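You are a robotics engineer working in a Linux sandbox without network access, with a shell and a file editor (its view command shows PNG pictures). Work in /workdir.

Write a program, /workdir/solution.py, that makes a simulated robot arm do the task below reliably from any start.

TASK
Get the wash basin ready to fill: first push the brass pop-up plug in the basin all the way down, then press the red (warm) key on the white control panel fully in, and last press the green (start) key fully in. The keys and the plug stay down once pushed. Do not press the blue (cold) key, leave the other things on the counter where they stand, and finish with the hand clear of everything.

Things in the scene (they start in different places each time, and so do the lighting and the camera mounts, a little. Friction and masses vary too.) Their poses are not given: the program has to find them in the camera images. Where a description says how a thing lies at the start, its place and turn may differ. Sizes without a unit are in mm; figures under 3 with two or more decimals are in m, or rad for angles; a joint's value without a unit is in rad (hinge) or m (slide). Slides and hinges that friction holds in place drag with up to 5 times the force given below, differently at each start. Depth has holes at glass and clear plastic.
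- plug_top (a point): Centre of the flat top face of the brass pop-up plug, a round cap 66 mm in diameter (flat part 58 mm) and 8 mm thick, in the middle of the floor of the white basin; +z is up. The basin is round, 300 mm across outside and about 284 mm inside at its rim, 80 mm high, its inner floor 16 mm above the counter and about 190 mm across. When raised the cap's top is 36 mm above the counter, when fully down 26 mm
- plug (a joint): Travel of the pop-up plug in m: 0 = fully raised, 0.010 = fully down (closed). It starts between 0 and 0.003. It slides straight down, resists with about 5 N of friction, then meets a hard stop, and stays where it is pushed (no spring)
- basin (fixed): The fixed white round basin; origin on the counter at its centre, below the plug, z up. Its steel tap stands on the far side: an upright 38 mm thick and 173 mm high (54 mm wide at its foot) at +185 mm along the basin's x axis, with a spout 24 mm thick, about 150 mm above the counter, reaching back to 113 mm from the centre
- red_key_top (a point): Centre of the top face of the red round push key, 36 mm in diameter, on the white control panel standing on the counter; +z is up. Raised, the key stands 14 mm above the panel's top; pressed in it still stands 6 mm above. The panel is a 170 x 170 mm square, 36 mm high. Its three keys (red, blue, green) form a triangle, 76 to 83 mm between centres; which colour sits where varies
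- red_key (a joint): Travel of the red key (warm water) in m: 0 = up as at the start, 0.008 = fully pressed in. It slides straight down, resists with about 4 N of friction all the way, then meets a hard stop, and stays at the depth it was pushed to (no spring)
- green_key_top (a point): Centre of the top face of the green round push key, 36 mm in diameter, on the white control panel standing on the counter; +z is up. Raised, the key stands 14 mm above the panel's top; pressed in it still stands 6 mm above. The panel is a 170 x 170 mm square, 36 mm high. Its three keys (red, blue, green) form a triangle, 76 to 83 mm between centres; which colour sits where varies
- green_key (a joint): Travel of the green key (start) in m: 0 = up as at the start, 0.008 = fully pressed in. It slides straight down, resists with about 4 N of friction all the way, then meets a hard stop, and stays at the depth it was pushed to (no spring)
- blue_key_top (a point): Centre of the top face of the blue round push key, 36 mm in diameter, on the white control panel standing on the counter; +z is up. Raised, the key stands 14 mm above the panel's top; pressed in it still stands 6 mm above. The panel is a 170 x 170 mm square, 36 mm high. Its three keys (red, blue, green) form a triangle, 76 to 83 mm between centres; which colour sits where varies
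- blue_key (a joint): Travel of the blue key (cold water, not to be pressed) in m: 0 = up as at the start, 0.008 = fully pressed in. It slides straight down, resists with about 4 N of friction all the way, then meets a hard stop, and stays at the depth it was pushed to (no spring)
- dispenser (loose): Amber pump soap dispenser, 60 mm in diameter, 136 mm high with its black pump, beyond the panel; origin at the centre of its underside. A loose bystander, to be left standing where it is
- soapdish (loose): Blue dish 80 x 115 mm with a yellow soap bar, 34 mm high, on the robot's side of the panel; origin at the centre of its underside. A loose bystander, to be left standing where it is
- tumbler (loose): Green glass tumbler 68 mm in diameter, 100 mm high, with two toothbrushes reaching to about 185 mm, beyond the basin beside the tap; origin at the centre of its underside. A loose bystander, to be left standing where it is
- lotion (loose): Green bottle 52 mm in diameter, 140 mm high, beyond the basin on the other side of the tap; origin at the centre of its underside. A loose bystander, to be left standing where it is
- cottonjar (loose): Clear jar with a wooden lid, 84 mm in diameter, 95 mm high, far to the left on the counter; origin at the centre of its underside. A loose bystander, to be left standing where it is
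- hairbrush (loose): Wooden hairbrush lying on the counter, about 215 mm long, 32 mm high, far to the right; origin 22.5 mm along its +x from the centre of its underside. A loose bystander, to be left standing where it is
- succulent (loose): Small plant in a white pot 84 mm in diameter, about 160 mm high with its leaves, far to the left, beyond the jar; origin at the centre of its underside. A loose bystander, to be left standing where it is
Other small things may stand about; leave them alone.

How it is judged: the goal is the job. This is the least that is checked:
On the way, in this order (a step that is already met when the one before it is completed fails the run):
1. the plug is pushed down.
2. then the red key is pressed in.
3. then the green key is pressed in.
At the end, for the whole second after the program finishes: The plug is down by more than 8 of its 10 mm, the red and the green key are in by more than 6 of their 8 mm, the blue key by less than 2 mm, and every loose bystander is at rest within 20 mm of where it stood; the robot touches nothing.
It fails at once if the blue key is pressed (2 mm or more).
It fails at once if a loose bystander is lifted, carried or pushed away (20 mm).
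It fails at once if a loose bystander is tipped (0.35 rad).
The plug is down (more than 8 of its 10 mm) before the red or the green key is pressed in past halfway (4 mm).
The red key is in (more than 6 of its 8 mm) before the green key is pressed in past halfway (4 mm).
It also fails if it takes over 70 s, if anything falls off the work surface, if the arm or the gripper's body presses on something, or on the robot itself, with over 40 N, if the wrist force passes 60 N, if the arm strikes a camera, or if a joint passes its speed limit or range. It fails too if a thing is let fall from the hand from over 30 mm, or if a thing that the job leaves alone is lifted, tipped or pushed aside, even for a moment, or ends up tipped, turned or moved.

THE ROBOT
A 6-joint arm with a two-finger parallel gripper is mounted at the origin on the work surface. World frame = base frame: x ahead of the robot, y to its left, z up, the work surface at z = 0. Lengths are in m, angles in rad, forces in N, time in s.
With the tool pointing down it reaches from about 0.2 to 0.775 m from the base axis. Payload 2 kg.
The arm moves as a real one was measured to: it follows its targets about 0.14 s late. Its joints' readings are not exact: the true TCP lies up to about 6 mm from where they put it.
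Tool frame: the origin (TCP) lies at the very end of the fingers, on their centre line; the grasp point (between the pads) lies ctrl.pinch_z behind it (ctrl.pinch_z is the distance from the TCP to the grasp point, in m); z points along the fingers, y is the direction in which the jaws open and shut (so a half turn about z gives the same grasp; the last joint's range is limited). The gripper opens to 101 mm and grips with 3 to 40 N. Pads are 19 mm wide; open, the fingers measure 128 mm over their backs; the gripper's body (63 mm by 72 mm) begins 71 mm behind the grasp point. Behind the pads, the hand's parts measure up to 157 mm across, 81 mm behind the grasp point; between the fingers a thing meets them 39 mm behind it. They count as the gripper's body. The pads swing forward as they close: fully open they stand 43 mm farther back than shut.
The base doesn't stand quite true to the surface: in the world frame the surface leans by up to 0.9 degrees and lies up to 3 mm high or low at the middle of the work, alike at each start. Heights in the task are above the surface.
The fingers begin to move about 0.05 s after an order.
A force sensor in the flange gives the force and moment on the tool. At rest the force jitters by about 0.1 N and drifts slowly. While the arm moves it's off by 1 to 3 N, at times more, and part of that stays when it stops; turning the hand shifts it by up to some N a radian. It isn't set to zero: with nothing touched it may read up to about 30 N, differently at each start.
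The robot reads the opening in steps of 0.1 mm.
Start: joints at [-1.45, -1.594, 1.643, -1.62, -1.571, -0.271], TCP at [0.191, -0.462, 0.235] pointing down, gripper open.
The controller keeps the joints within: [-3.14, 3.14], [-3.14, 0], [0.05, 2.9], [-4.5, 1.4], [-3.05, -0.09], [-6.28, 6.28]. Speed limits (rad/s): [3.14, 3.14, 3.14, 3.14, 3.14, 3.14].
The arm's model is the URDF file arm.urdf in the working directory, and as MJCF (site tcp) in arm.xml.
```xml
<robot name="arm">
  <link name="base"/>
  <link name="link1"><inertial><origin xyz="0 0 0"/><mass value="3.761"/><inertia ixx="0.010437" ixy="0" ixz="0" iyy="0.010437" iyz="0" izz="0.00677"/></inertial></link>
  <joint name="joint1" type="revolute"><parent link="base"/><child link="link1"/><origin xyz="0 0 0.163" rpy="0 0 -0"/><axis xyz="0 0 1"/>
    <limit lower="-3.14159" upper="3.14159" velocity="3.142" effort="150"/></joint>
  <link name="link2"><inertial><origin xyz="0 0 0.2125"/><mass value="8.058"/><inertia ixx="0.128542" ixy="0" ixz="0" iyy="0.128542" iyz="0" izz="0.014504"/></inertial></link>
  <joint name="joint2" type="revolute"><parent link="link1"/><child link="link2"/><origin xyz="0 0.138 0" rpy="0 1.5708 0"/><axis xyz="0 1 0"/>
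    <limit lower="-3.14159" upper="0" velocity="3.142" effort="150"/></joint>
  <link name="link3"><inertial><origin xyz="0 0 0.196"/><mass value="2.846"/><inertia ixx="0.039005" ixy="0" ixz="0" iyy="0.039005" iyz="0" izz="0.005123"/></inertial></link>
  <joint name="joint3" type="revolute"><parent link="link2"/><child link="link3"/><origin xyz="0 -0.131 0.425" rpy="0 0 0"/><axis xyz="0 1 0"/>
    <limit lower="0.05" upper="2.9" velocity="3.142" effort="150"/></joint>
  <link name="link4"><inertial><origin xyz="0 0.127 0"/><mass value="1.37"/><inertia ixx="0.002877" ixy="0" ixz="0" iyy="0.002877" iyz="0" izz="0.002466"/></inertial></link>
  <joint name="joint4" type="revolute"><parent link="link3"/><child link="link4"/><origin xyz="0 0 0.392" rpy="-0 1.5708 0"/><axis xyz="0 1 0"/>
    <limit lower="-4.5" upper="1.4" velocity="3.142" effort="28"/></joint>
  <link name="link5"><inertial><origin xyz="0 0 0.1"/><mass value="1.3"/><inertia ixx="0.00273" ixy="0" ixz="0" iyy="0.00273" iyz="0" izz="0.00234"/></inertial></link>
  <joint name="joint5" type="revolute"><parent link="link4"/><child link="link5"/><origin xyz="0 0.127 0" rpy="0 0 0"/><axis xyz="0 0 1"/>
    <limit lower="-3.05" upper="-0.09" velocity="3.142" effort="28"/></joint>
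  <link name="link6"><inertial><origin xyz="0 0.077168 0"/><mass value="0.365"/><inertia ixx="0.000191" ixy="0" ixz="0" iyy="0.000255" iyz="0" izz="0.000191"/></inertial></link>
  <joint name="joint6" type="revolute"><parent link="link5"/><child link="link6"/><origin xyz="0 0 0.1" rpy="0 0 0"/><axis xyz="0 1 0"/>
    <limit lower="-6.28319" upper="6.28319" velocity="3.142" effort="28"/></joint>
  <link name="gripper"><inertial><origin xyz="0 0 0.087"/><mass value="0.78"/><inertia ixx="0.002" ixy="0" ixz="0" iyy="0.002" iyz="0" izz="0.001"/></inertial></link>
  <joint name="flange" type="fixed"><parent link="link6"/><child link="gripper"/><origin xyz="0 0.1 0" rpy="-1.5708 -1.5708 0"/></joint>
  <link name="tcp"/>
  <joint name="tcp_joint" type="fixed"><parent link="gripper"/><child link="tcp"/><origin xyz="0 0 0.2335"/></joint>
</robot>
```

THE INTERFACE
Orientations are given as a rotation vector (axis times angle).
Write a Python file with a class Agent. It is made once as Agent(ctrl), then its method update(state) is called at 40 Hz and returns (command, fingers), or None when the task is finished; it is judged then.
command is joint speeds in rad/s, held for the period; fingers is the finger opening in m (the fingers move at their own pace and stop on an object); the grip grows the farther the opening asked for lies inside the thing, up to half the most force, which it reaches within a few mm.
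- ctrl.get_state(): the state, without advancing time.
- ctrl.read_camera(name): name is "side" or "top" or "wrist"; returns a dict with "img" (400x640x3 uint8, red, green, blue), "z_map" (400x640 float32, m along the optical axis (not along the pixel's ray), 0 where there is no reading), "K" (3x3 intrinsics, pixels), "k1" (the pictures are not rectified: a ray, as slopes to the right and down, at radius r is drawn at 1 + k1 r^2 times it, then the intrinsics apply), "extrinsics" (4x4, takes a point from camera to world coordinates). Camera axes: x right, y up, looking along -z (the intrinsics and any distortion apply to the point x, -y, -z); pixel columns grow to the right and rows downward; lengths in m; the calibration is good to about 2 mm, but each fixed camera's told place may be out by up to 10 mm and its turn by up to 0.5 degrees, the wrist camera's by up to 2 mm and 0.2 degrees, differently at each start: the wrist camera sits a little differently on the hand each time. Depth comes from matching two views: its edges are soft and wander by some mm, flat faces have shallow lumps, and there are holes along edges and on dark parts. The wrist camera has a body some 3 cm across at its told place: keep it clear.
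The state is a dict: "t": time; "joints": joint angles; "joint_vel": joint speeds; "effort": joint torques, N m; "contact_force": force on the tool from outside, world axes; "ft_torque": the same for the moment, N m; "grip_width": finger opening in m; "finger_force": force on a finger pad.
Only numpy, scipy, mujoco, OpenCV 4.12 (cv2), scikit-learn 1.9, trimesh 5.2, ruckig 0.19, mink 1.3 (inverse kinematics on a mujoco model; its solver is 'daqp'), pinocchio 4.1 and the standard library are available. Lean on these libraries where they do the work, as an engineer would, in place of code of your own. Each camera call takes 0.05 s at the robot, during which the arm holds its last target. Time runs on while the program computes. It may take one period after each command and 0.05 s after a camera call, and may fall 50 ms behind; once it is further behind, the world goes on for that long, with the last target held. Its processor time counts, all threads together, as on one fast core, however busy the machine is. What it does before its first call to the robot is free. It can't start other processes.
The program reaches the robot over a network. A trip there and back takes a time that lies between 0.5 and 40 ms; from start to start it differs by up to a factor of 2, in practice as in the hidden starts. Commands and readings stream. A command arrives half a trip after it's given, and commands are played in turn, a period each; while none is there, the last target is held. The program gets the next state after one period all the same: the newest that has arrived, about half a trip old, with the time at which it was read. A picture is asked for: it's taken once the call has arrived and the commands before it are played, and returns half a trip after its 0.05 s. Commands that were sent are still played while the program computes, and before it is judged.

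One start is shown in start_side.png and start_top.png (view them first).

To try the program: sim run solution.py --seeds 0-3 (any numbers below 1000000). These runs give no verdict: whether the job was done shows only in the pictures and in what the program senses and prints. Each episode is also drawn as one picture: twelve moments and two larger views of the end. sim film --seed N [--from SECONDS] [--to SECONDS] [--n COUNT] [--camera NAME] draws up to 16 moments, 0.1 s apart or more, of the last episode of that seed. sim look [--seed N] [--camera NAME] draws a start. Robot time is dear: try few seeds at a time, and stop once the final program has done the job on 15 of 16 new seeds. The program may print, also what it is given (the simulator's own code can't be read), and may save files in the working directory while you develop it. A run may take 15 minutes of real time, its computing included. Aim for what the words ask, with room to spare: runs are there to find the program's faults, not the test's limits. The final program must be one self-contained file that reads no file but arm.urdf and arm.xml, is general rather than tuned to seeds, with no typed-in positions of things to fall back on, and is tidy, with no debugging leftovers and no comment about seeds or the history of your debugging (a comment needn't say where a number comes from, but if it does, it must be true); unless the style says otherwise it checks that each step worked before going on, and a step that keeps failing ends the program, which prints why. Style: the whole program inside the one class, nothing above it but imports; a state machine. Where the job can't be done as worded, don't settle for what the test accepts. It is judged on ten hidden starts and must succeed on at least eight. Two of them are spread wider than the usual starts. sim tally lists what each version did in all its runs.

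View /workdir/start_side.png

View /workdir/start_top.png

```bash
cd /workdir; ls -la; cat arm.xml; sim --help; sim run --help; sim look --help; nproc
```

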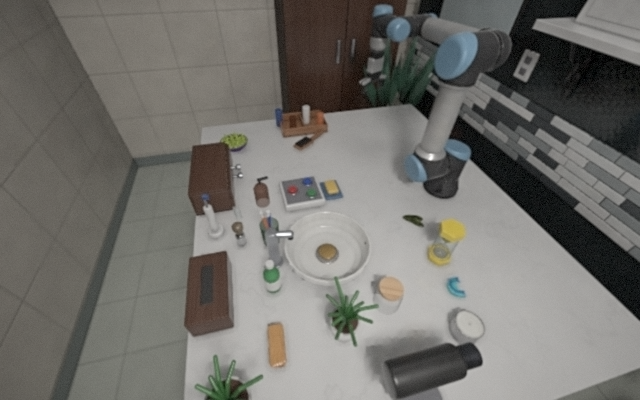

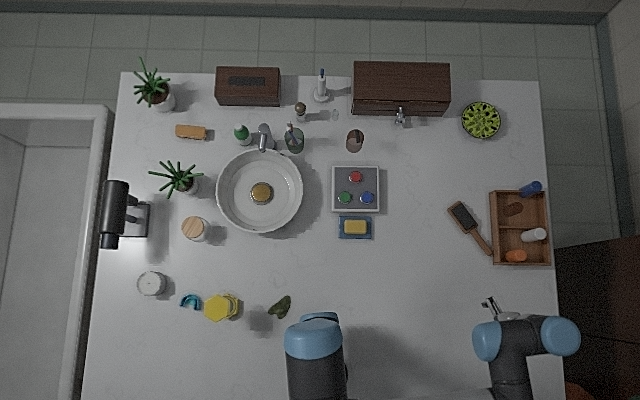

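```text
total 756
drwxr-xr-x  3 agent agent   4096 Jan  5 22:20 .
drwxr-xr-x 23 root  root    4096 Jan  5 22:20 ..
-rw-r--r--  1 agent agent   2854 Jan  1  1970 arm.urdf
-rw-r--r--  1 agent agent   1909 Jan  1  1970 arm.xml
drwxr-xr-x  2 agent agent   4096 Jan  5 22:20 pics
-rw-r--r--  1 agent agent 354159 Jan  1  1970 start_side.png
-rw-r--r--  1 agent agent 395890 Jan  1  1970 start_top.png
<mujoco model="arm">
  <compiler angle="radian" eulerseq="XYZ"/>
  <worldbody>
    <body name="link1" pos="0 0 0.163" euler="0 0 -0">
      <joint name="joint1" axis="0 0 1" range="-3.14159 3.14159" armature="2.91"/>
      <inertial pos="0 0 0" mass="3.761" fullinertia="0.010437 0.010437 0.00677 0 0 0"/>
      <body name="link2" pos="0 0.138 0" euler="0 1.5708 0">
        <joint name="joint2" axis="0 1 0" range="-3.14159 0" armature="2.91"/>
        <inertial pos="0 0 0.2125" mass="8.058" fullinertia="0.128542 0.128542 0.014504 0 0 0"/>
        <body name="link3" pos="0 -0.131 0.425" euler="0 0 0">
          <joint name="joint3" axis="0 1 0" range="0.05 2.9" armature="2.58"/>
          <inertial pos="0 0 0.196" mass="2.846" fullinertia="0.039005 0.039005 0.005123 0 0 0"/>
          <body name="link4" pos="0 0 0.392" euler="-0 1.5708 0">
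            <joint name="joint4" axis="0 1 0" range="-4.5 1.4" armature="0.302"/>
            <inertial pos="0 0.127 0" mass="1.37" fullinertia="0.002877 0.002877 0.002466 0 0 0"/>
            <body name="link5" pos="0 0.127 0" euler="0 0 0">
              <joint name="joint5" axis="0 0 1" range="-3.05 -0.09" armature="0.297"/>
              <inertial pos="0 0 0.1" mass="1.3" fullinertia="0.00273 0.00273 0.00234 0 0 0"/>
              <body name="link6" pos="0 0 0.1" euler="0 0 0">
                <joint name="joint6" axis="0 1 0" range="-6.28319 6.28319" armature="0.292"/>
                <inertial pos="0 0.077168 0" mass="0.365" fullinertia="0.000191 0.000255 0.000191 0 0 0"/>
                <body name="gripper" pos="0 0.1 0" euler="-1.5708 -1.5708 0">
                  <inertial pos="0 0 0.087" mass="0.78" diaginertia="0.002 0.002 0.001"/>
                  <site name="tcp" pos="0 0 0.2335"/>
                </body>
              </body>
            </body>
          </body>
        </body>
      </body>
    </body>
  </worldbody>
</mujoco>usage: sim [-h] {run,look,film,tally} ...

positional arguments:
  {run,look,film,tally}

options:
  -h, --help            show this help message and exit
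usage: sim run [-h] [--seeds SEEDS] [--film] program

positional arguments:
  program

options:
  -h, --help     show this help message and exit
  --seeds SEEDS
  --film
usage: sim look [-h] [--seed SEED] [--camera CAMERA]

options:
  -h, --help       show this help message and exit
  --seed SEED
  --camera CAMERA
4
```

```bash
cd /workdir; for s in 1 2 3 4 5 6; do sim look --seed $s --camera top; done; sim look --seed 1 --camera wrist; ls pics
```

```text
picture: /workdir/pics/look_1.png
picture: /workdir/pics/look_2.png
picture: /workdir/pics/look_3.png
picture: /workdir/pics/look_4.png
picture: /workdir/pics/look_5.png
picture: /workdir/pics/look_6.png
picture: /workdir/pics/look_7.png
look_1.png
look_2.png
look_3.png
look_4.png
look_5.png
look_6.png
look_7.png
```

```bash
cd /workdir; python -c "
import cv2,numpy as np
I=[cv2.imread(f'pics/look_{i}.png') for i in range(1,8)];print(I[0].shape);I.append(I[0]*0)
cv2.imwrite('m.png',np.vstack([np.hstack(I[i:i+2]) for i in (0,2,4,6)]))"
```

View /workdir/m.png

```text
(400, 640, 3)
```

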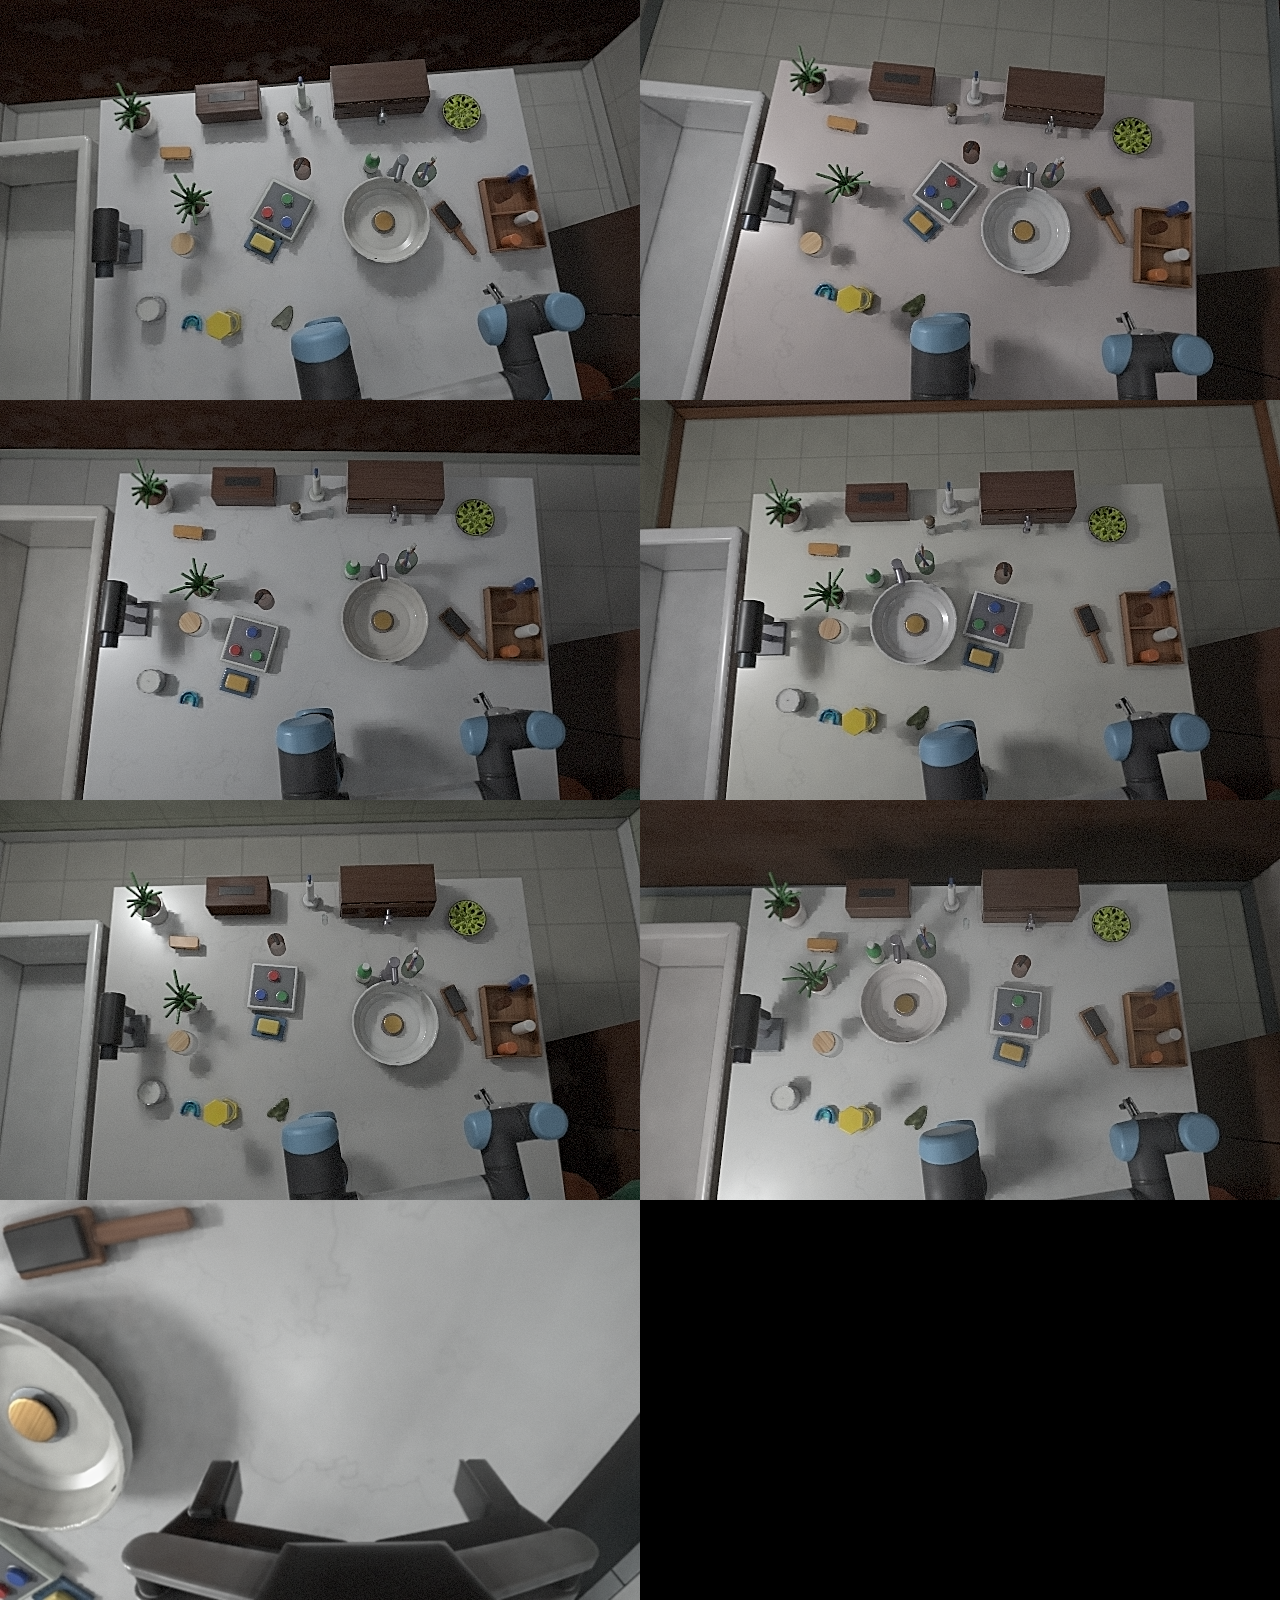

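```bash
cd /workdir; mkdir -p data; cat > probe.py <<'E'
import numpy as np, pickle, time
class Agent:
    def __init__(s,ctrl): s.c=ctrl; s.n=0
    def update(s,st):
        s.n+=1
        if s.n==1: print(st, s.c.pinch_z)
        if s.n%8==0: print(st['t'],st['grip_width'],st['finger_force'])
        if s.n<56: return np.zeros(6),0.0
        d={k:s.c.read_camera(k) for k in('top','side','wrist')}; d['st']=st
        tag='%08d'%(int(d['top']['img'].sum())%10**8)
        pickle.dump(d,open(f'/workdir/data/p_{tag}.pkl','wb'))
        np.set_printoptions(precision=4,suppress=True)
        print(tag)
        for k in('top','side','wrist'): print(k,d[k]['K'],d[k]['k1'],d[k]['extrinsics'],sep='\n')
E
sim run probe.py --seeds 0-3; ls data
```

```text
seed 0: ran (2.83 s)
  peaks (forces smoothed over 0.04 s; joint_speed as a share of its limit): {'wrist_N': 0.17, 'joint_speed': 0.0}
  printed:
    {'t': 0.0, 'joints': array([-1.450308, -1.5939  ,  1.643412, -1.6203  , -1.5708  , -0.27132 ]), 'joint_vel': array([ 0.00048409, -0.00045729, -0.00032853, -0.00065827, -0.00024345,
            0.00041517]), 'effort': array([-1.65270994e-01, -2.14997834e+01, -2.24966268e+01, -2.40382533e+00,
           -1.24305558e-02,  6.02273606e-03]), 'contact_force': array([  7.07899467,  13.55956632, -22.70932178]), 'ft_torque': array([ 0.43204998, -0.02468801,  0.12079827]), 'finger_force': 0.0, 'grip_width': 0.100794} 0.015
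    0.175 0.092448 0.0
    0.375 0.068052 0.0
    0.575 0.035524 0.0
    0.775 0.010058 0.0
    0.975 -0.0 0.0
    1.175 -0.0 0.0
    1.375 -0.0 0.0
    80349287
    top
    [[419.2459   0.     322.5891]
     [  0.     419.2459 204.5287]
     [  0.       0.       1.    ]]
    -0.008485027702989381
    [[ 0.0168  0.975  -0.2215  0.2501]
     [-0.9999  0.0163 -0.0038 -0.0035]
     [-0.0001  0.2216  0.9751  1.4835]
     [ 0.      0.      0.      1.    ]]
    side
    [[282.8342   0.     317.3293]
     [  0.     282.8342 200.5186]
     [  0.       0.       1.    ]]
    -0.005940951404971595
    [[-0.9705 -0.1743  0.1668  0.7677]
     [ 0.2413 -0.6903  0.6821  0.7911]
     [-0.0038  0.7022  0.712   0.8829]
     [ 0.      0.      0.      1.    ]]
    wrist
    [[342.9446   0.     314.1675]
     [  0.     342.9446 202.5343]
     [  0.       0.       1.    ]]
    -0.07400495872405678
    [[-0.9246  0.3447  0.1621  0.2456]
     [-0.3809 -0.836  -0.395  -0.5465]
     [-0.0007 -0.427   0.9042  0.4089]
     [ 0.      0.      0.      1.    ]]
seed 1: ran (2.83 s)
  peaks (forces smoothed over 0.04 s; joint_speed as a share of its limit): {'wrist_N': 0.17, 'joint_speed': 0.0}
  printed:
    {'t': 0.0, 'joints': array([-1.450296, -1.5939  ,  1.6434  , -1.620312, -1.5708  , -0.271296]), 'joint_vel': array([-1.87258832e-04,  1.59669332e-05, -1.85344581e-04, -2.94625844e-04,
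            1.62470094e-03,  1.26225325e-03]), 'effort': array([-1.62006520e-01, -2.15195236e+01, -2.24891761e+01, -2.40158973e+00,
            4.20447566e-03,  1.40198038e-02]), 'contact_force': array([  2.00646307, -12.95971403,  -5.85679567]), 'ft_torque': array([0.03682418, 0.00430662, 0.01537324]), 'finger_force': 0.0, 'grip_width': 0.100794} 0.015
    0.175 0.092448 0.0
    0.375 0.068052 0.0
    0.575 0.035524 0.0
    0.775 0.010058 0.0
    0.975 -0.0 0.0
    1.175 -0.0 0.0
    1.375 -0.0 0.0
    69819197
    top
    [[419.2459   0.     322.5891]
     [  0.     419.2459 204.5287]
     [  0.       0.       1.    ]]
    -0.008485027702989381
    [[-0.0861  0.97   -0.2274  0.2446]
     [-0.9963 -0.0857  0.0119  0.0188]
     [-0.008   0.2275  0.9737  1.4623]
     [ 0.      0.      0.      1.    ]]
    side
    [[282.8342   0.     317.3293]
     [  0.     282.8342 200.5186]
     [  0.       0.       1.    ]]
    -0.005940951404971595
    [[-0.9593 -0.2017  0.1976  0.7844]
     [ 0.2823 -0.673   0.6836  0.7881]
     [-0.0049  0.7116  0.7025  0.8792]
     [ 0.      0.      0.      1.    ]]
    wrist
    [[342.9446   0.     314.1675]
     [  0.     342.9446 202.5343]
     [  0.       0.       1.    ]]
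    -0.07400495872405678
    [[-0.9246  0.3447  0.1621  0.2456]
     [-0.3809 -0.836  -0.395  -0.5465]
     [-0.0007 -0.427   0.9042  0.4089]
     [ 0.      0.      0.      1.    ]]
seed 2: ran (2.83 s)
  peaks (forces smoothed over 0.04 s; joint_speed as a share of its limit): {'wrist_N': 0.17, 'joint_speed': 0.0}
  printed:
    {'t': 0.0, 'joints': array([-1.450284, -1.5939  ,  1.643412, -1.6203  , -1.570812, -0.271284]), 'joint_vel': array([-3.08323799e-04, -5.90165616e-04,  1.26103643e-03,  9.60538278e-05,
            1.15429293e-03, -2.98682527e-04]), 'effort': array([-1.65216914e-01, -2.15327932e+01, -2.24972151e+01, -2.40412544e+00,
           -1.10645966e-02, -1.08425713e-02]), 'contact_force': array([ -0.52969173,  -4.91133913, -19.49730403]), 'ft_torque': array([ 0.1257558 , -0.28938409,  0.07066531]), 'finger_force': 0.0, 'grip_width': 0.100794} 0.015
    0.175 0.092448 0.0
    0.375 0.068052 0.0
    0.575 0.035524 0.0
    0.775 0.010058 0.0
    0.975 -0.0 0.0
    1.175 -0.0 0.0
    1.375 -0.0 0.0
    80278427
    top
    [[419.2459   0.     322.5891]
     [  0.     419.2459 204.5287]
     [  0.       0.       1.    ]]
    -0.008485027702989381
    [[ 0.1083  0.9683 -0.2252  0.2459]
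     [-0.9941  0.1045 -0.0287 -0.0118]
     [-0.0043  0.227   0.9739  1.4679]
     [ 0.      0.      0.      1.    ]]
    side
    [[282.8342   0.     317.3293]
     [  0.     282.8342 200.5186]
     [  0.       0.       1.    ]]
    -0.005940951404971595
    [[-0.9719 -0.1633  0.1696  0.7704]
     [ 0.2354 -0.691   0.6835  0.8015]
     [ 0.0056  0.7042  0.71    0.888 ]
     [ 0.      0.      0.      1.    ]]
    wrist
    [[342.9446   0.     314.1675]
     [  0.     342.9446 202.5343]
     [  0.       0.       1.    ]]
    -0.07400495872405678
    [[-0.9246  0.3447  0.1621  0.2456]
     [-0.3809 -0.836  -0.395  -0.5465]
     [-0.0007 -0.427   0.9042  0.4089]
     [ 0.      0.      0.      1.    ]]
seed 3: ran (2.83 s)
  peaks (forces smoothed over 0.04 s; joint_speed as a share of its limit): {'wrist_N': 0.17, 'joint_speed': 0.0}
  printed:
    {'t': 0.0, 'joints': array([-1.450296, -1.5939  ,  1.6434  , -1.6203  , -1.570788, -0.271296]), 'joint_vel': array([-4.68203469e-04,  3.29892789e-04,  7.49919686e-04,  2.89306006e-04,
            3.74255930e-04, -7.06993594e-05]), 'effort': array([-1.77816454e-01, -2.15550875e+01, -2.25006065e+01, -2.38723654e+00,
           -3.96086375e-03, -2.15760282e-03]), 'contact_force': array([6.41021864, 0.00873621, 0.66604118]), 'ft_torque': array([-0.01163762, -0.08235123,  0.05630178]), 'finger_force': 0.0, 'grip_width': 0.100794} 0.015
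    0.175 0.092448 0.0
    0.375 0.068052 0.0
    0.575 0.035524 0.0
    0.775 0.010058 0.0
    0.975 -0.0 0.0
    1.175 -0.0 0.0
    1.375 -0.0 0.0
    70477178
    top
    [[419.2459   0.     322.5891]
     [  0.     419.2459 204.5287]
     [  0.       0.       1.    ]]
    -0.008485027702989381
    [[ 0.014   0.9818 -0.1895  0.2747]
     [-0.9999  0.0128 -0.0075 -0.0165]
     [-0.005   0.1895  0.9819  1.4992]
     [ 0.      0.      0.      1.    ]]
    side
    [[282.8342   0.     317.3293]
     [  0.     282.8342 200.5186]
     [  0.       0.       1.    ]]
    -0.005940951404971595
    [[-0.9622 -0.1945  0.1906  0.7844]
     [ 0.2724 -0.6868  0.6739  0.8048]
     [-0.0002  0.7003  0.7138  0.8792]
     [ 0.      0.      0.      1.    ]]
    wrist
    [[342.9446   0.     314.1675]
     [  0.     342.9446 202.5343]
     [  0.       0.       1.    ]]
    -0.07400495872405678
    [[-0.9246  0.3447  0.1621  0.2456]
     [-0.3809 -0.836  -0.395  -0.5465]
     [-0.0007 -0.427   0.9042  0.4089]
     [ 0.      0.      0.      1.    ]]
seed 0 drawn, picture: /workdir/pics/film_4_0.png
seed 1 drawn, picture: /workdir/pics/film_4_1.png
seed 2 drawn, picture: /workdir/pics/film_4_2.png
seed 3 drawn, picture: /workdir/pics/film_4_3.png
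4 run
p_69819197.pkl
p_70477178.pkl
p_80278427.pkl
p_80349287.pkl
```

```bash
cd /workdir; cat > an.py <<'E'
import numpy as np,pickle,glob,cv2,mujoco
np.set_printoptions(precision=4,suppress=True)
def cloud(c):
    h,w=c['z_map'].shape;K=c['K'];u,v=np.meshgrid(np.arange(w),np.arange(h))
    d=np.stack([(u-K[0,2])/K[0,0],(v-K[1,2])/K[1,1]],-1);x=d.copy()
    for _ in range(8): x=d/(1+c['k1']*(x**2).sum(-1,keepdims=True))
    z=c['z_map'];P=np.stack([x[...,0]*z,-x[...,1]*z,-z],-1);E=c['extrinsics']
    return P@E[:3,:3].T+E[:3,3]
if __name__=='__main__':
    m=mujoco.MjModel.from_xml_path('arm.xml');dd=mujoco.MjData(m);rows=[]
    for f in sorted(glob.glob('data/p_*')):
        d=pickle.load(open(f,'rb'));dd.qpos[:]=d['st']['joints'];mujoco.mj_kinematics(m,dd)
        T=np.eye(4);T[:3,:3]=dd.site_xmat[0].reshape(3,3);T[:3,3]=dd.site_xpos[0]
        c=d['top'];P=cloud(c);H=cv2.applyColorMap(np.clip((P[...,2]+.02)/.22*255,0,255).astype('u1'),cv2.COLORMAP_TURBO);H[c['z_map']==0]=0
        rows.append(cv2.resize(np.hstack([c['img'][100:300,130:500,::-1],H[100:300,130:500]]),None,fx=2.2,fy=2.2,interpolation=cv2.INTER_NEAREST))
    print(T,np.linalg.inv(T)@d['wrist']['extrinsics'])
    cv2.imwrite('m.png',np.vstack(rows))
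    c=d['wrist'];P=cloud(c);H=cv2.applyColorMap(np.clip((P[...,2]+.02)/.35*255,0,255).astype('u1'),cv2.COLORMAP_TURBO);H[c['z_map']==0]=0
    cv2.imwrite('w.png',np.hstack([c['img'][...,::-1],H]))
E
python an.py
```

View /workdir/m.png

View /workdir/w.png

```text
[[ 0.3818 -0.9242 -0.      0.1909]
 [-0.9242 -0.3818  0.     -0.4621]
 [-0.      0.     -1.      0.235 ]
 [ 0.      0.      0.      1.    ]] [[-0.001   0.9043  0.427   0.0989]
 [ 1.      0.0006  0.001  -0.0183]
 [ 0.0007  0.427  -0.9043 -0.1739]
 [ 0.      0.      0.      1.    ]]
```

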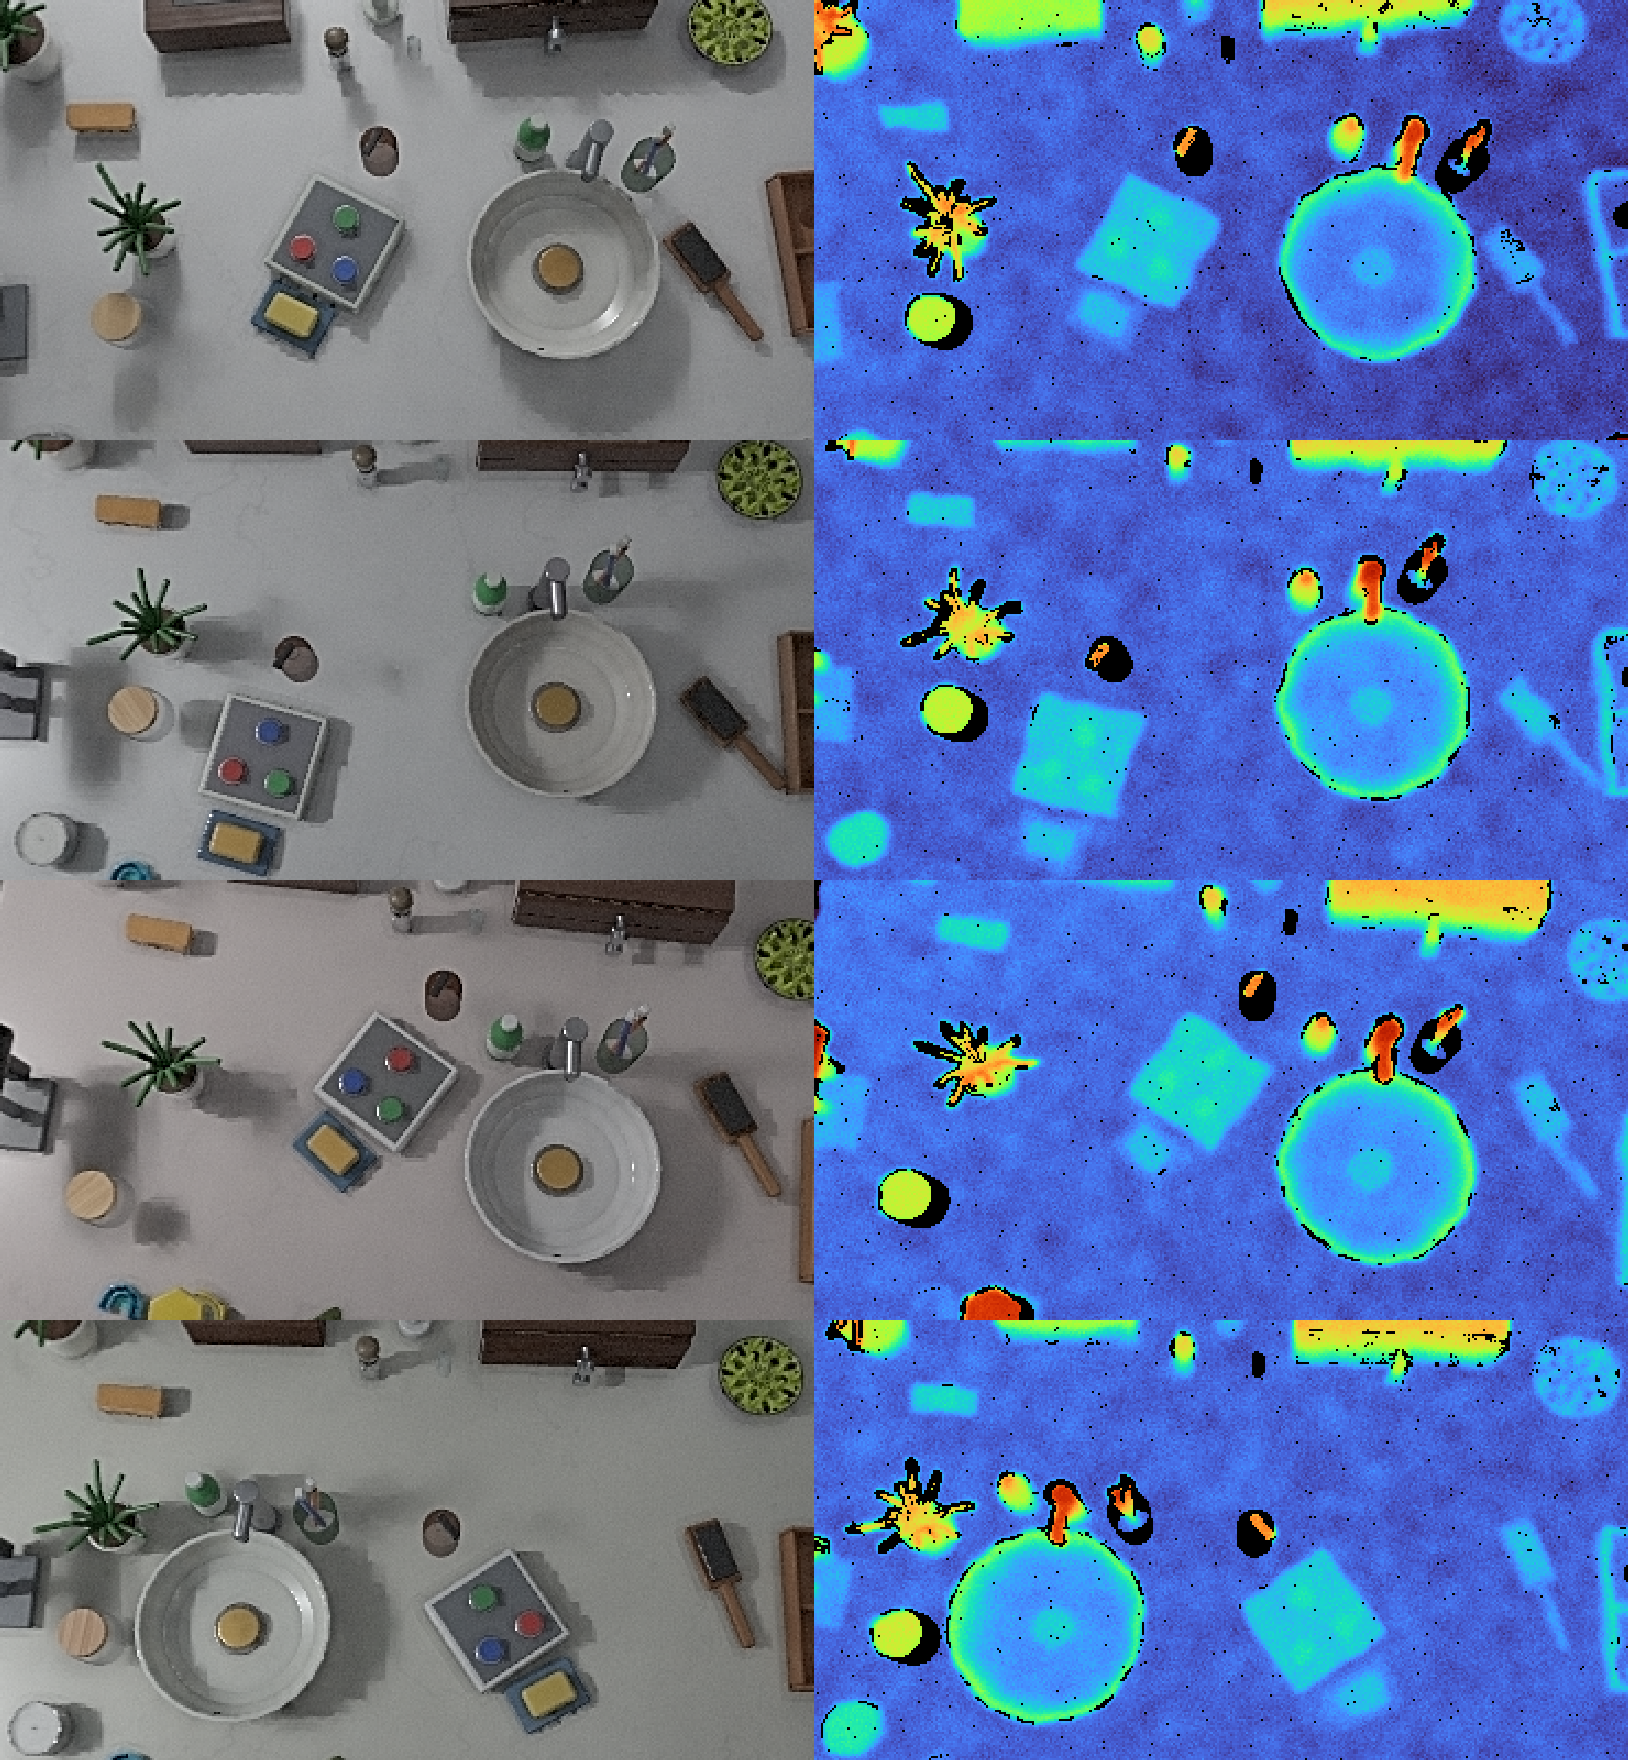

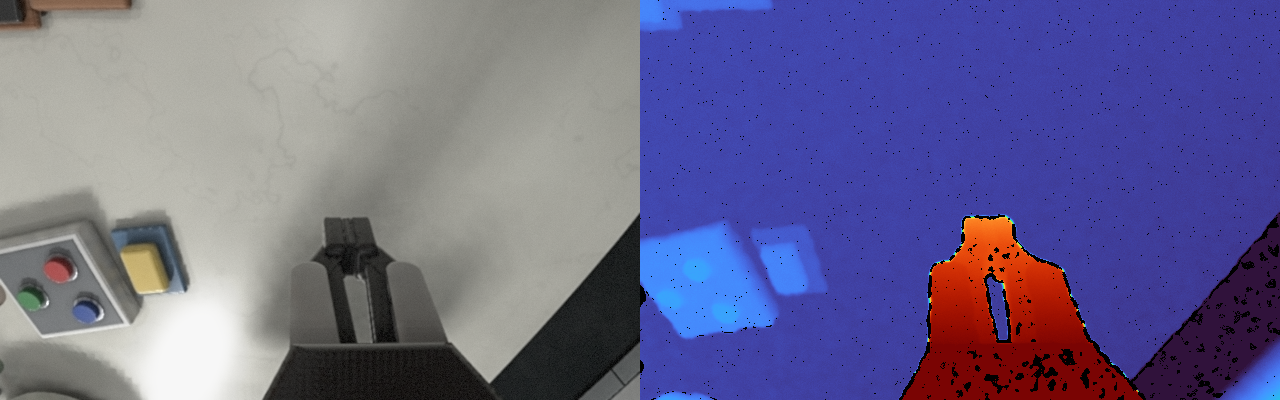

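```bash
cd /workdir; cat > solution.py <<'E'
import itertools

import cv2
import mink
import mujoco
import numpy as np
from ruckig import InputParameter, Ruckig, Trajectory
from scipy.spatial import cKDTree


class Agent:
    """Pushes the basin's plug down, then presses the red key, then the green key.

    A fixed camera finds the three targets roughly (survey). Each one then goes through
        approach -> aim -> tare -> press -> verify
    with the shut fingertips as the pusher, and the hand finally rises clear (finish).
    A state is a method that runs once a period, whenever no queued motion is left to play.
    The tool always points down, so a pose is (x, y, z, yaw).
    """

    DT = 0.025
    ORDER = ("plug", "red", "green")
    MAX_TRIES = 3
    DEADLINE = 64.0

    # Radius of the cap, its height over the flat face around it when fully down,
    # and the radius within which that face is sought.
    PLUG = {"radius": 0.033, "down": 0.010, "surround": 0.085}
    KEY = {"radius": 0.018, "down": 0.006, "surround": 0.055}
    KEY_HUES = {"red": 0.0, "green": 130.0, "blue": 225.0}
    KEY_HEIGHT = 0.050
    KEY_SPACING = 0.080
    DOWN_TOLERANCE = 0.0015

    TRAVEL_Z = 0.26
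    LOOK_GAP = 0.11
    PRESS_GAP = 0.008
    SETTLE_TIME = 0.35
    AMPLE_CLEARANCE = 0.06
    REACH = (0.18, 0.80)

    # Friction may reach 25 N, so only a hard stop can hold STOP_FORCE.
    PRESS_FORCE = 34.0
    STOP_FORCE = 31.0
    STOP_TIME = 0.3
    PRESS_SPEED = 0.008
    PRESS_GAIN = 0.0003
    PRESS_STROKE = 0.032
    PRESS_TIME = 12.0
    BUMP_FORCE = 15.0

    def __init__(self, ctrl):
        self.ctrl = ctrl
        model = mujoco.MjModel.from_xml_path("arm.xml")
        self.arm = mink.Configuration(model)
        self.limits = [mink.ConfigurationLimit(model),
                       mink.VelocityLimit(model, {f"joint{i}": 2.5 for i in range(1, 7)})]
        self.tool_task = mink.FrameTask("tcp", "site", position_cost=1.0, orientation_cost=0.5)

        self.sensed = ctrl.get_state()
        self.arm.update(np.array(self.sensed["joints"]))
        tool = self.arm.get_transform_frame_to_world("tcp", "site").as_matrix()
        self.pose = np.append(tool[:3, 3], np.arctan2(tool[1, 0], tool[0, 0]))
        self.camera_in_tool = (np.linalg.inv(tool) @ ctrl.read_camera("wrist")["extrinsics"])[:3, 3]

        self.state = self.survey
        self.path = []
        self.todo = list(self.ORDER)
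        self.failures = 0
        self.places = {}
        self.obstacles = None
        self.top_z = self.KEY_HEIGHT
        self.forces = []
        self.force_zero = self.sensed["contact_force"][2]
        self.press_began = 0.0

    def update(self, state):
        self.sensed = state
        self.forces.append(state["contact_force"][2])
        self.supervise()
        if not self.path:
            self.state()
        if self.state is None:
            return None
        if self.path:
            self.pose = self.path.pop(0)
        return self.joint_speeds(), 0.0

    # ---------------------------------------------------------------- states

    def survey(self):
        """Find the basin, the keys and the tall things; a second try uses the side camera."""
        image, points = self.look("side" if self.failures == 1 else "top")
        radius = np.linalg.norm(points[..., :2], axis=-1)
        reachable = (radius > self.REACH[0]) & (radius < self.REACH[1])
        counter = reachable & (np.abs(points[..., 2]) < 0.035)
        height = self.height_over_face(points, points[counter][::7], (0.015, 0.008, 0.005))
        plug = self.find_basin(points, height)
        keys = self.find_keys(self.to_hsv(image, counter), points, height, reachable)
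        if plug is None or keys is None:
            self.retry(self.survey, f"the {'basin' if plug is None else 'panel'} was not found")
            return
        self.places = {"plug": plug, **keys}
        self.obstacles = cKDTree(points[height > 0.065])
        self.failures = 0
        self.state = self.approach

    def approach(self):
        """Cross over everything and come down to where the wrist camera sees the target."""
        place = self.places[self.todo[0]]
        yaw = self.clearest_yaw(place)
        self.move(self.at_height(self.TRAVEL_Z),
                  [*place, self.TRAVEL_Z, yaw],
                  [*place, self.KEY_HEIGHT + self.LOOK_GAP, yaw])
        self.state = self.aim

    def aim(self):
        """Measure the cap from close by and bring the fingertips just over its middle."""
        name = self.todo[0]
        cap = self.measure_cap(name)
        if cap is None:
            self.retry(self.aim, f"{name}: not seen by the wrist camera")
            return
        centre, _ = cap
        self.places[name], self.top_z = centre[:2], centre[2]
        self.move([*centre[:2], self.top_z + self.PRESS_GAP, self.pose[3]])
        self.state = self.tare

    def tare(self):
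        """Zero the force reading while the hand stands still over the cap."""
        self.force_zero = np.mean(self.forces[-4:])
        self.press_began = self.sensed["t"]
        self.state = self.press

    def press(self):
        """Push down, ever slower as the force grows, until the hard stop holds the hand."""
        push = np.array(self.forces[-round(self.STOP_TIME / self.DT):]) - self.force_zero
        stopped = push.min() > self.STOP_FORCE
        spent = (self.pose[2] < self.top_z - self.PRESS_STROKE
                 or self.sensed["t"] > self.press_began + self.PRESS_TIME)
        if not (stopped or spent):
            speed = min(self.PRESS_GAIN * (self.PRESS_FORCE - push[-1]), self.PRESS_SPEED)
            self.pose = self.at_height(self.pose[2] - speed * self.DT)
            return
        self.move(self.at_height(self.top_z + self.LOOK_GAP))
        if stopped:
            self.state = self.verify
        else:
            self.retry(self.aim, f"{self.todo[0]}: no hard stop was felt")

    def verify(self):
        """Go on only if the cap is seen standing at its fully pressed height."""
        name = self.todo[0]
        cap = self.measure_cap(name)
        if cap is None:
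            self.retry(self.verify, f"{name}: not seen after the press")
            return
        _, travel_left = cap
        if travel_left > self.DOWN_TOLERANCE:
            self.retry(self.aim, f"{name}: still {travel_left * 1000:.1f} mm from fully down")
            return
        print(f"{name}: down (stop felt, seen {travel_left * 1000:+.1f} mm from its end height)")
        self.todo.pop(0)
        self.failures = 0
        if self.todo:
            self.state = self.approach
        else:
            self.leave("Done: the plug, the red key and the green key are down.")

    def finish(self):
        self.state = None

    # ---------------------------------------------------------------- failures

    def supervise(self):
        """Break off when time runs out or when the hand meets something on its way down."""
        if self.state == self.finish:
            return
        if self.sensed["t"] > self.DEADLINE:
            self.leave("Gave up: out of time.")
        elif self.path:
            if self.path[0][2] >= self.pose[2]:
                self.force_zero = self.forces[-1]
            elif self.forces[-1] - self.force_zero > self.BUMP_FORCE:
                self.move(self.at_height(self.TRAVEL_Z))
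                self.retry(self.approach, f"{self.todo[0]}: the hand met something on its way down")

    def retry(self, state, reason):
        self.failures += 1
        if self.failures < self.MAX_TRIES:
            print(f"Trying again: {reason}.")
            self.state = state
        else:
            self.leave(f"Gave up: {reason}.")

    def leave(self, message):
        print(message)
        self.move(self.at_height(self.TRAVEL_Z))
        self.state = self.finish

    # ---------------------------------------------------------------- motion

    def at_height(self, z):
        return np.array([self.pose[0], self.pose[1], z, self.pose[3]])

    def move(self, *poses):
        """Queue a path through the poses, arcing round the base, and a pause for the arm's lag."""
        polar = [[np.hypot(x, y), np.arctan2(y, x), z, yaw] for x, y, z, yaw in (self.pose, *poses)]
        leg = InputParameter(4)
        leg.max_velocity = [0.35, 0.9, 0.25, 1.4]
        leg.max_acceleration = [0.8, 1.8, 0.6, 3.0]
        leg.max_jerk = [4.0, 9.0, 3.0, 15.0]
        self.path = []
        for start, end in zip(polar, polar[1:]):
            leg.current_position, leg.target_position = start, end
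            trajectory = Trajectory(4)
            Ruckig(4).calculate(leg, trajectory)
            for t in np.arange(0.0, trajectory.duration, self.DT) + self.DT:
                radius, bearing, z, yaw = trajectory.at_time(min(t, trajectory.duration))[0]
                self.path.append(np.array([radius * np.cos(bearing), radius * np.sin(bearing), z, yaw]))
        self.path += [np.array(poses[-1])] * round(self.SETTLE_TIME / self.DT)

    def joint_speeds(self):
        """Speeds that bring the controller's joint targets to self.pose in one period."""
        rotation = mink.SO3.from_matrix(self.tool_axes(self.pose[3]))
        self.tool_task.set_target(mink.SE3.from_rotation_and_translation(rotation, self.pose[:3]))
        speeds = mink.solve_ik(self.arm, [self.tool_task], self.DT, "daqp", damping=1e-6, limits=self.limits)
        self.arm.integrate_inplace(speeds, self.DT)
        return speeds

    @staticmethod
    def tool_axes(yaw):
        c, s = np.cos(yaw), np.sin(yaw)
        return np.array([[c, s, 0.0], [s, -c, 0.0], [0.0, 0.0, -1.0]])

    def clearest_yaw(self, place):
        """The yaw that keeps the camera and the knuckles clear of tall things with the least turning."""
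        parts = np.array([self.camera_in_tool, [0.0, 0.06, -0.11], [0.0, -0.06, -0.11]])
        part_radius = 0.025
        lowest_tcp = np.array([*place, 0.025])
        bearing = np.arctan2(place[1], place[0])

        def merit(yaw):
            gaps = self.obstacles.query(lowest_tcp + parts @ self.tool_axes(yaw).T)[0] - part_radius
            return min(gaps.min(), self.AMPLE_CLEARANCE) - 0.005 * abs(yaw - bearing)

        return max(bearing + np.radians(np.arange(-120, 121, 10)), key=merit)

    # ---------------------------------------------------------------- perception

    def look(self, camera):
        """A picture and the world point of each of its pixels, NaN where there is no depth."""
        shot = self.ctrl.read_camera(camera)
        depth = np.where(shot["z_map"] > 0, shot["z_map"], np.nan)
        pixels = np.dstack(np.indices(depth.shape, dtype=float)[::-1]).reshape(-1, 1, 2)
        slopes = cv2.undistortPoints(pixels, np.array(shot["K"]), np.array([shot["k1"], 0, 0, 0]))
        right, down = slopes.reshape(-1, 2).T.reshape(2, *depth.shape)
        to_world = np.array(shot["extrinsics"])
        points = np.dstack([right * depth, -down * depth, -depth])
        return shot["img"], points @ to_world[:3, :3].T + to_world[:3, 3]

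    @staticmethod
    def height_over_face(points, samples, bands):
        """Heights over the nearly level plane that most samples lie on, fitted in narrowing bands."""
        rows = np.column_stack([samples[:, :2], np.ones(len(samples))])
        plane = np.array([0.0, 0.0, np.median(samples[:, 2])])
        for band in bands:
            close = np.abs(samples[:, 2] - rows @ plane) < band
            plane = np.linalg.lstsq(rows[close], samples[close, 2], rcond=None)[0]
        return points[..., 2] - points[..., :2] @ plane[:2] - plane[2]

    @staticmethod
    def to_hsv(image, neutral):
        """Hue in degrees, saturation and value, white-balanced on the neutral pixels."""
        balanced = image / np.maximum(np.median(image[neutral], axis=0), 1.0)
        return cv2.cvtColor(balanced.astype(np.float32), cv2.COLOR_RGB2HSV)

    def has_colour(self, hsv, name):
        hue_error = np.abs((hsv[..., 0] - self.KEY_HUES[name] + 180.0) % 360.0 - 180.0)
        return (hue_error < 25.0) & (hsv[..., 1] > 0.22)

    @staticmethod
    def blobs(mask, min_pixels):
        """The mask of each connected patch that is large enough."""
        count, labels, stats, _ = cv2.connectedComponentsWithStats(mask.astype(np.uint8))
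        return (labels == i for i in range(1, count) if stats[i, cv2.CC_STAT_AREA] >= min_pixels)

    def find_basin(self, points, height):
        """Centre (x, y) of the best match to a high rim round a low floor, or None."""
        cell = 0.006
        edges = np.arange(-1.0, 1.0, cell)
        offset = np.hypot(*np.mgrid[-26:27, -26:27]) * cell

        def ring_share(inner, outer, low, high):
            x, y, _ = points[(height > low) & (height < high)].T
            occupied = np.histogram2d(x, y, (edges, edges))[0] > 0
            ring = (offset > inner) & (offset < outer)
            return cv2.filter2D(occupied.astype(float), -1, ring / ring.sum())

        match = ring_share(0.132, 0.150, 0.045, 0.100) * ring_share(0.045, 0.090, 0.004, 0.032)
        best = np.unravel_index(match.argmax(), match.shape)
        return edges[list(best)] + cell / 2 if match[best] > 0.35 else None

    def find_keys(self, hsv, points, height, reachable):
        """Centres (x, y) of the red, green and blue spots that best form the keys' triangle, or None."""
        level = reachable & (np.abs(height - self.KEY_HEIGHT) < 0.02)
        spots = []
        for name in self.KEY_HUES:
            patches = (points[blob][:, :2] for blob in self.blobs(level & self.has_colour(hsv, name), 12))
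            spots.append([patch.mean(axis=0) for patch in patches
                          if np.ptp(patch, axis=0).max() < 3.2 * self.KEY["radius"]])

        def misfit(trio):
            return max(abs(np.linalg.norm(a - b) - self.KEY_SPACING) for a, b in itertools.combinations(trio, 2))

        best = min(itertools.product(*spots), key=misfit, default=None)
        return None if best is None or misfit(best) > 0.015 else dict(zip(self.KEY_HUES, best))

    def measure_cap(self, name):
        """From the wrist camera: (centre of the cap's top, travel it has left), or None."""
        cap = self.PLUG if name == "plug" else self.KEY
        image, points = self.look("wrist")
        distance = np.linalg.norm(points[..., :2] - self.places[name], axis=-1)
        near = distance < cap["surround"]
        if near.sum() < 1000:
            return None
        height = self.height_over_face(points, points[near], (0.004, 0.002, 0.0015))
        hsv = self.to_hsv(image, near)
        raised = (distance < cap["surround"] + 0.01) & (height > 0.0035) & (height < 0.03)
        for blob in self.blobs(raised, 300):
            top = blob & (height > np.percentile(height[blob], 75) - 0.002)
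            centre = points[top].mean(axis=0)
            # A disc's radius is twice its standard deviation along any direction.
            radii = 2.0 * np.sqrt(np.linalg.eigvalsh(np.cov(points[top][:, :2].T)))
            is_round = np.all(np.abs(radii / cap["radius"] - 1.0) < 0.3)
            if is_round and (name == "plug" or self.has_colour(hsv[top], name).mean() > 0.4):
                middle = np.linalg.norm(points[..., :2] - centre[:2], axis=-1) < 0.65 * cap["radius"]
                return centre, np.median(height[blob & middle]) - cap["down"]
        return None
E
cat > hook.py <<'E'

import pickle
Base=Agent
class Agent(Base):
    def __init__(s,ctrl):
        s.shots=[];s.log=[]
        rc=ctrl.read_camera
        class C:
            get_state=staticmethod(ctrl.get_state)
            @staticmethod
            def read_camera(n):
                d=rc(n); s.shots.append((n,d,list(getattr(s,'todo',[])),dict(getattr(s,'places',{})))); return d
        s.m=mujoco.MjModel.from_xml_path('arm.xml');s.d=mujoco.MjData(s.m)
        Base.__init__(s,C)
    def measure_cap(s,n):
        r=Base.measure_cap(s,n)
        print('  t=%.1f'%s.sensed['t'],n,None if r is None else (np.round(r[0]*1e3,1),'shift',np.round((r[0][:2]-s.places[n])*1e3,1),'left %.1f'%(r[1]*1e3),'turn %.0f'%np.degrees(s.pose[3]-np.arctan2(s.pose[1],s.pose[0]))))
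        return r
    def update(s,st):
        r=Base.update(s,st)
        s.d.qpos[:]=st['joints'];mujoco.mj_kinematics(s.m,s.d)
        s.log.append([st['t'],*s.pose,*s.d.site_xpos[0],*st['contact_force'],s.force_zero,st['grip_width'],s.state==s.press,len(s.todo)])
        if r is None:
            tag='%08d'%(int(s.shots[1][1]['img'].sum())%10**8);print('tag',tag)
            pickle.dump((s.shots,np.array(s.log,float)),open(f'/workdir/data/r_{tag}.pkl','wb'))
        return r
E
cat > off.py <<'E'
import pickle,glob,numpy as np,time
from solution import Agent
for f in sorted(glob.glob('data/p_*')):
    d=pickle.load(open(f,'rb'))
    class C:
        get_state=staticmethod(lambda:d['st']); read_camera=staticmethod(lambda n:d[n])
    for fl in (0,1):
        a=Agent(C);a.failures=fl;t=time.time();a.survey();print(fl,'%.2f'%(time.time()-t),{k:(v.round(3),round(np.degrees(a.clearest_yaw(v)))) for k,v in a.places.items()})
t=time.time();v=[a.update(d['st'])[0] for i in range(100)];print((time.time()-t)/100,np.abs(v).max(0))
E
python off.py
```

```text
0 0.07 {'plug': (array([ 0.503, -0.205]), 8), 'red': (array([0.562, 0.196]), 19), 'green': (array([0.605, 0.124]), 2), 'blue': (array([0.523, 0.132]), 14)}
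1 0.08 {'plug': (array([ 0.503, -0.223]), 6), 'red': (array([0.569, 0.18 ]), 18), 'green': (array([0.612, 0.111]), -10), 'blue': (array([0.529, 0.117]), 12)}
0 0.07 {'plug': (array([ 0.503, -0.217]), -43), 'red': (array([0.391, 0.293]), 37), 'green': (array([0.372, 0.219]), 30), 'blue': (array([0.455, 0.238]), 8)}
1 0.08 {'plug': (array([ 0.503, -0.211]), -43), 'red': (array([0.395, 0.304]), 38), 'green': (array([0.377, 0.23 ]), 31), 'blue': (array([0.458, 0.249]), 138)}
0 0.07 {'plug': (array([ 0.509, -0.193]), 49), 'red': (array([0.654, 0.078]), -3), 'green': (array([0.571, 0.082]), 8), 'blue': (array([0.61 , 0.148]), 14)}
1 0.07 {'plug': (array([ 0.509, -0.181]), -50), 'red': (array([0.658, 0.085]), -3), 'green': (array([0.575, 0.093]), 9), 'blue': (array([0.613, 0.157]), 14)}
0 0.06 {'plug': (array([0.455, 0.299]), 23), 'red': (array([ 0.464, -0.167]), -20), 'green': (array([ 0.503, -0.094]), -131), 'blue': (array([ 0.42 , -0.104]), -14)}
Trying again: the panel was not found.
1 0.05 {}
0.000705099105834961 [9.09354121e-01 4.32343478e-02 1.94549040e-01 1.97817536e-01
 7.68474798e-04 2.03717458e-01]
```

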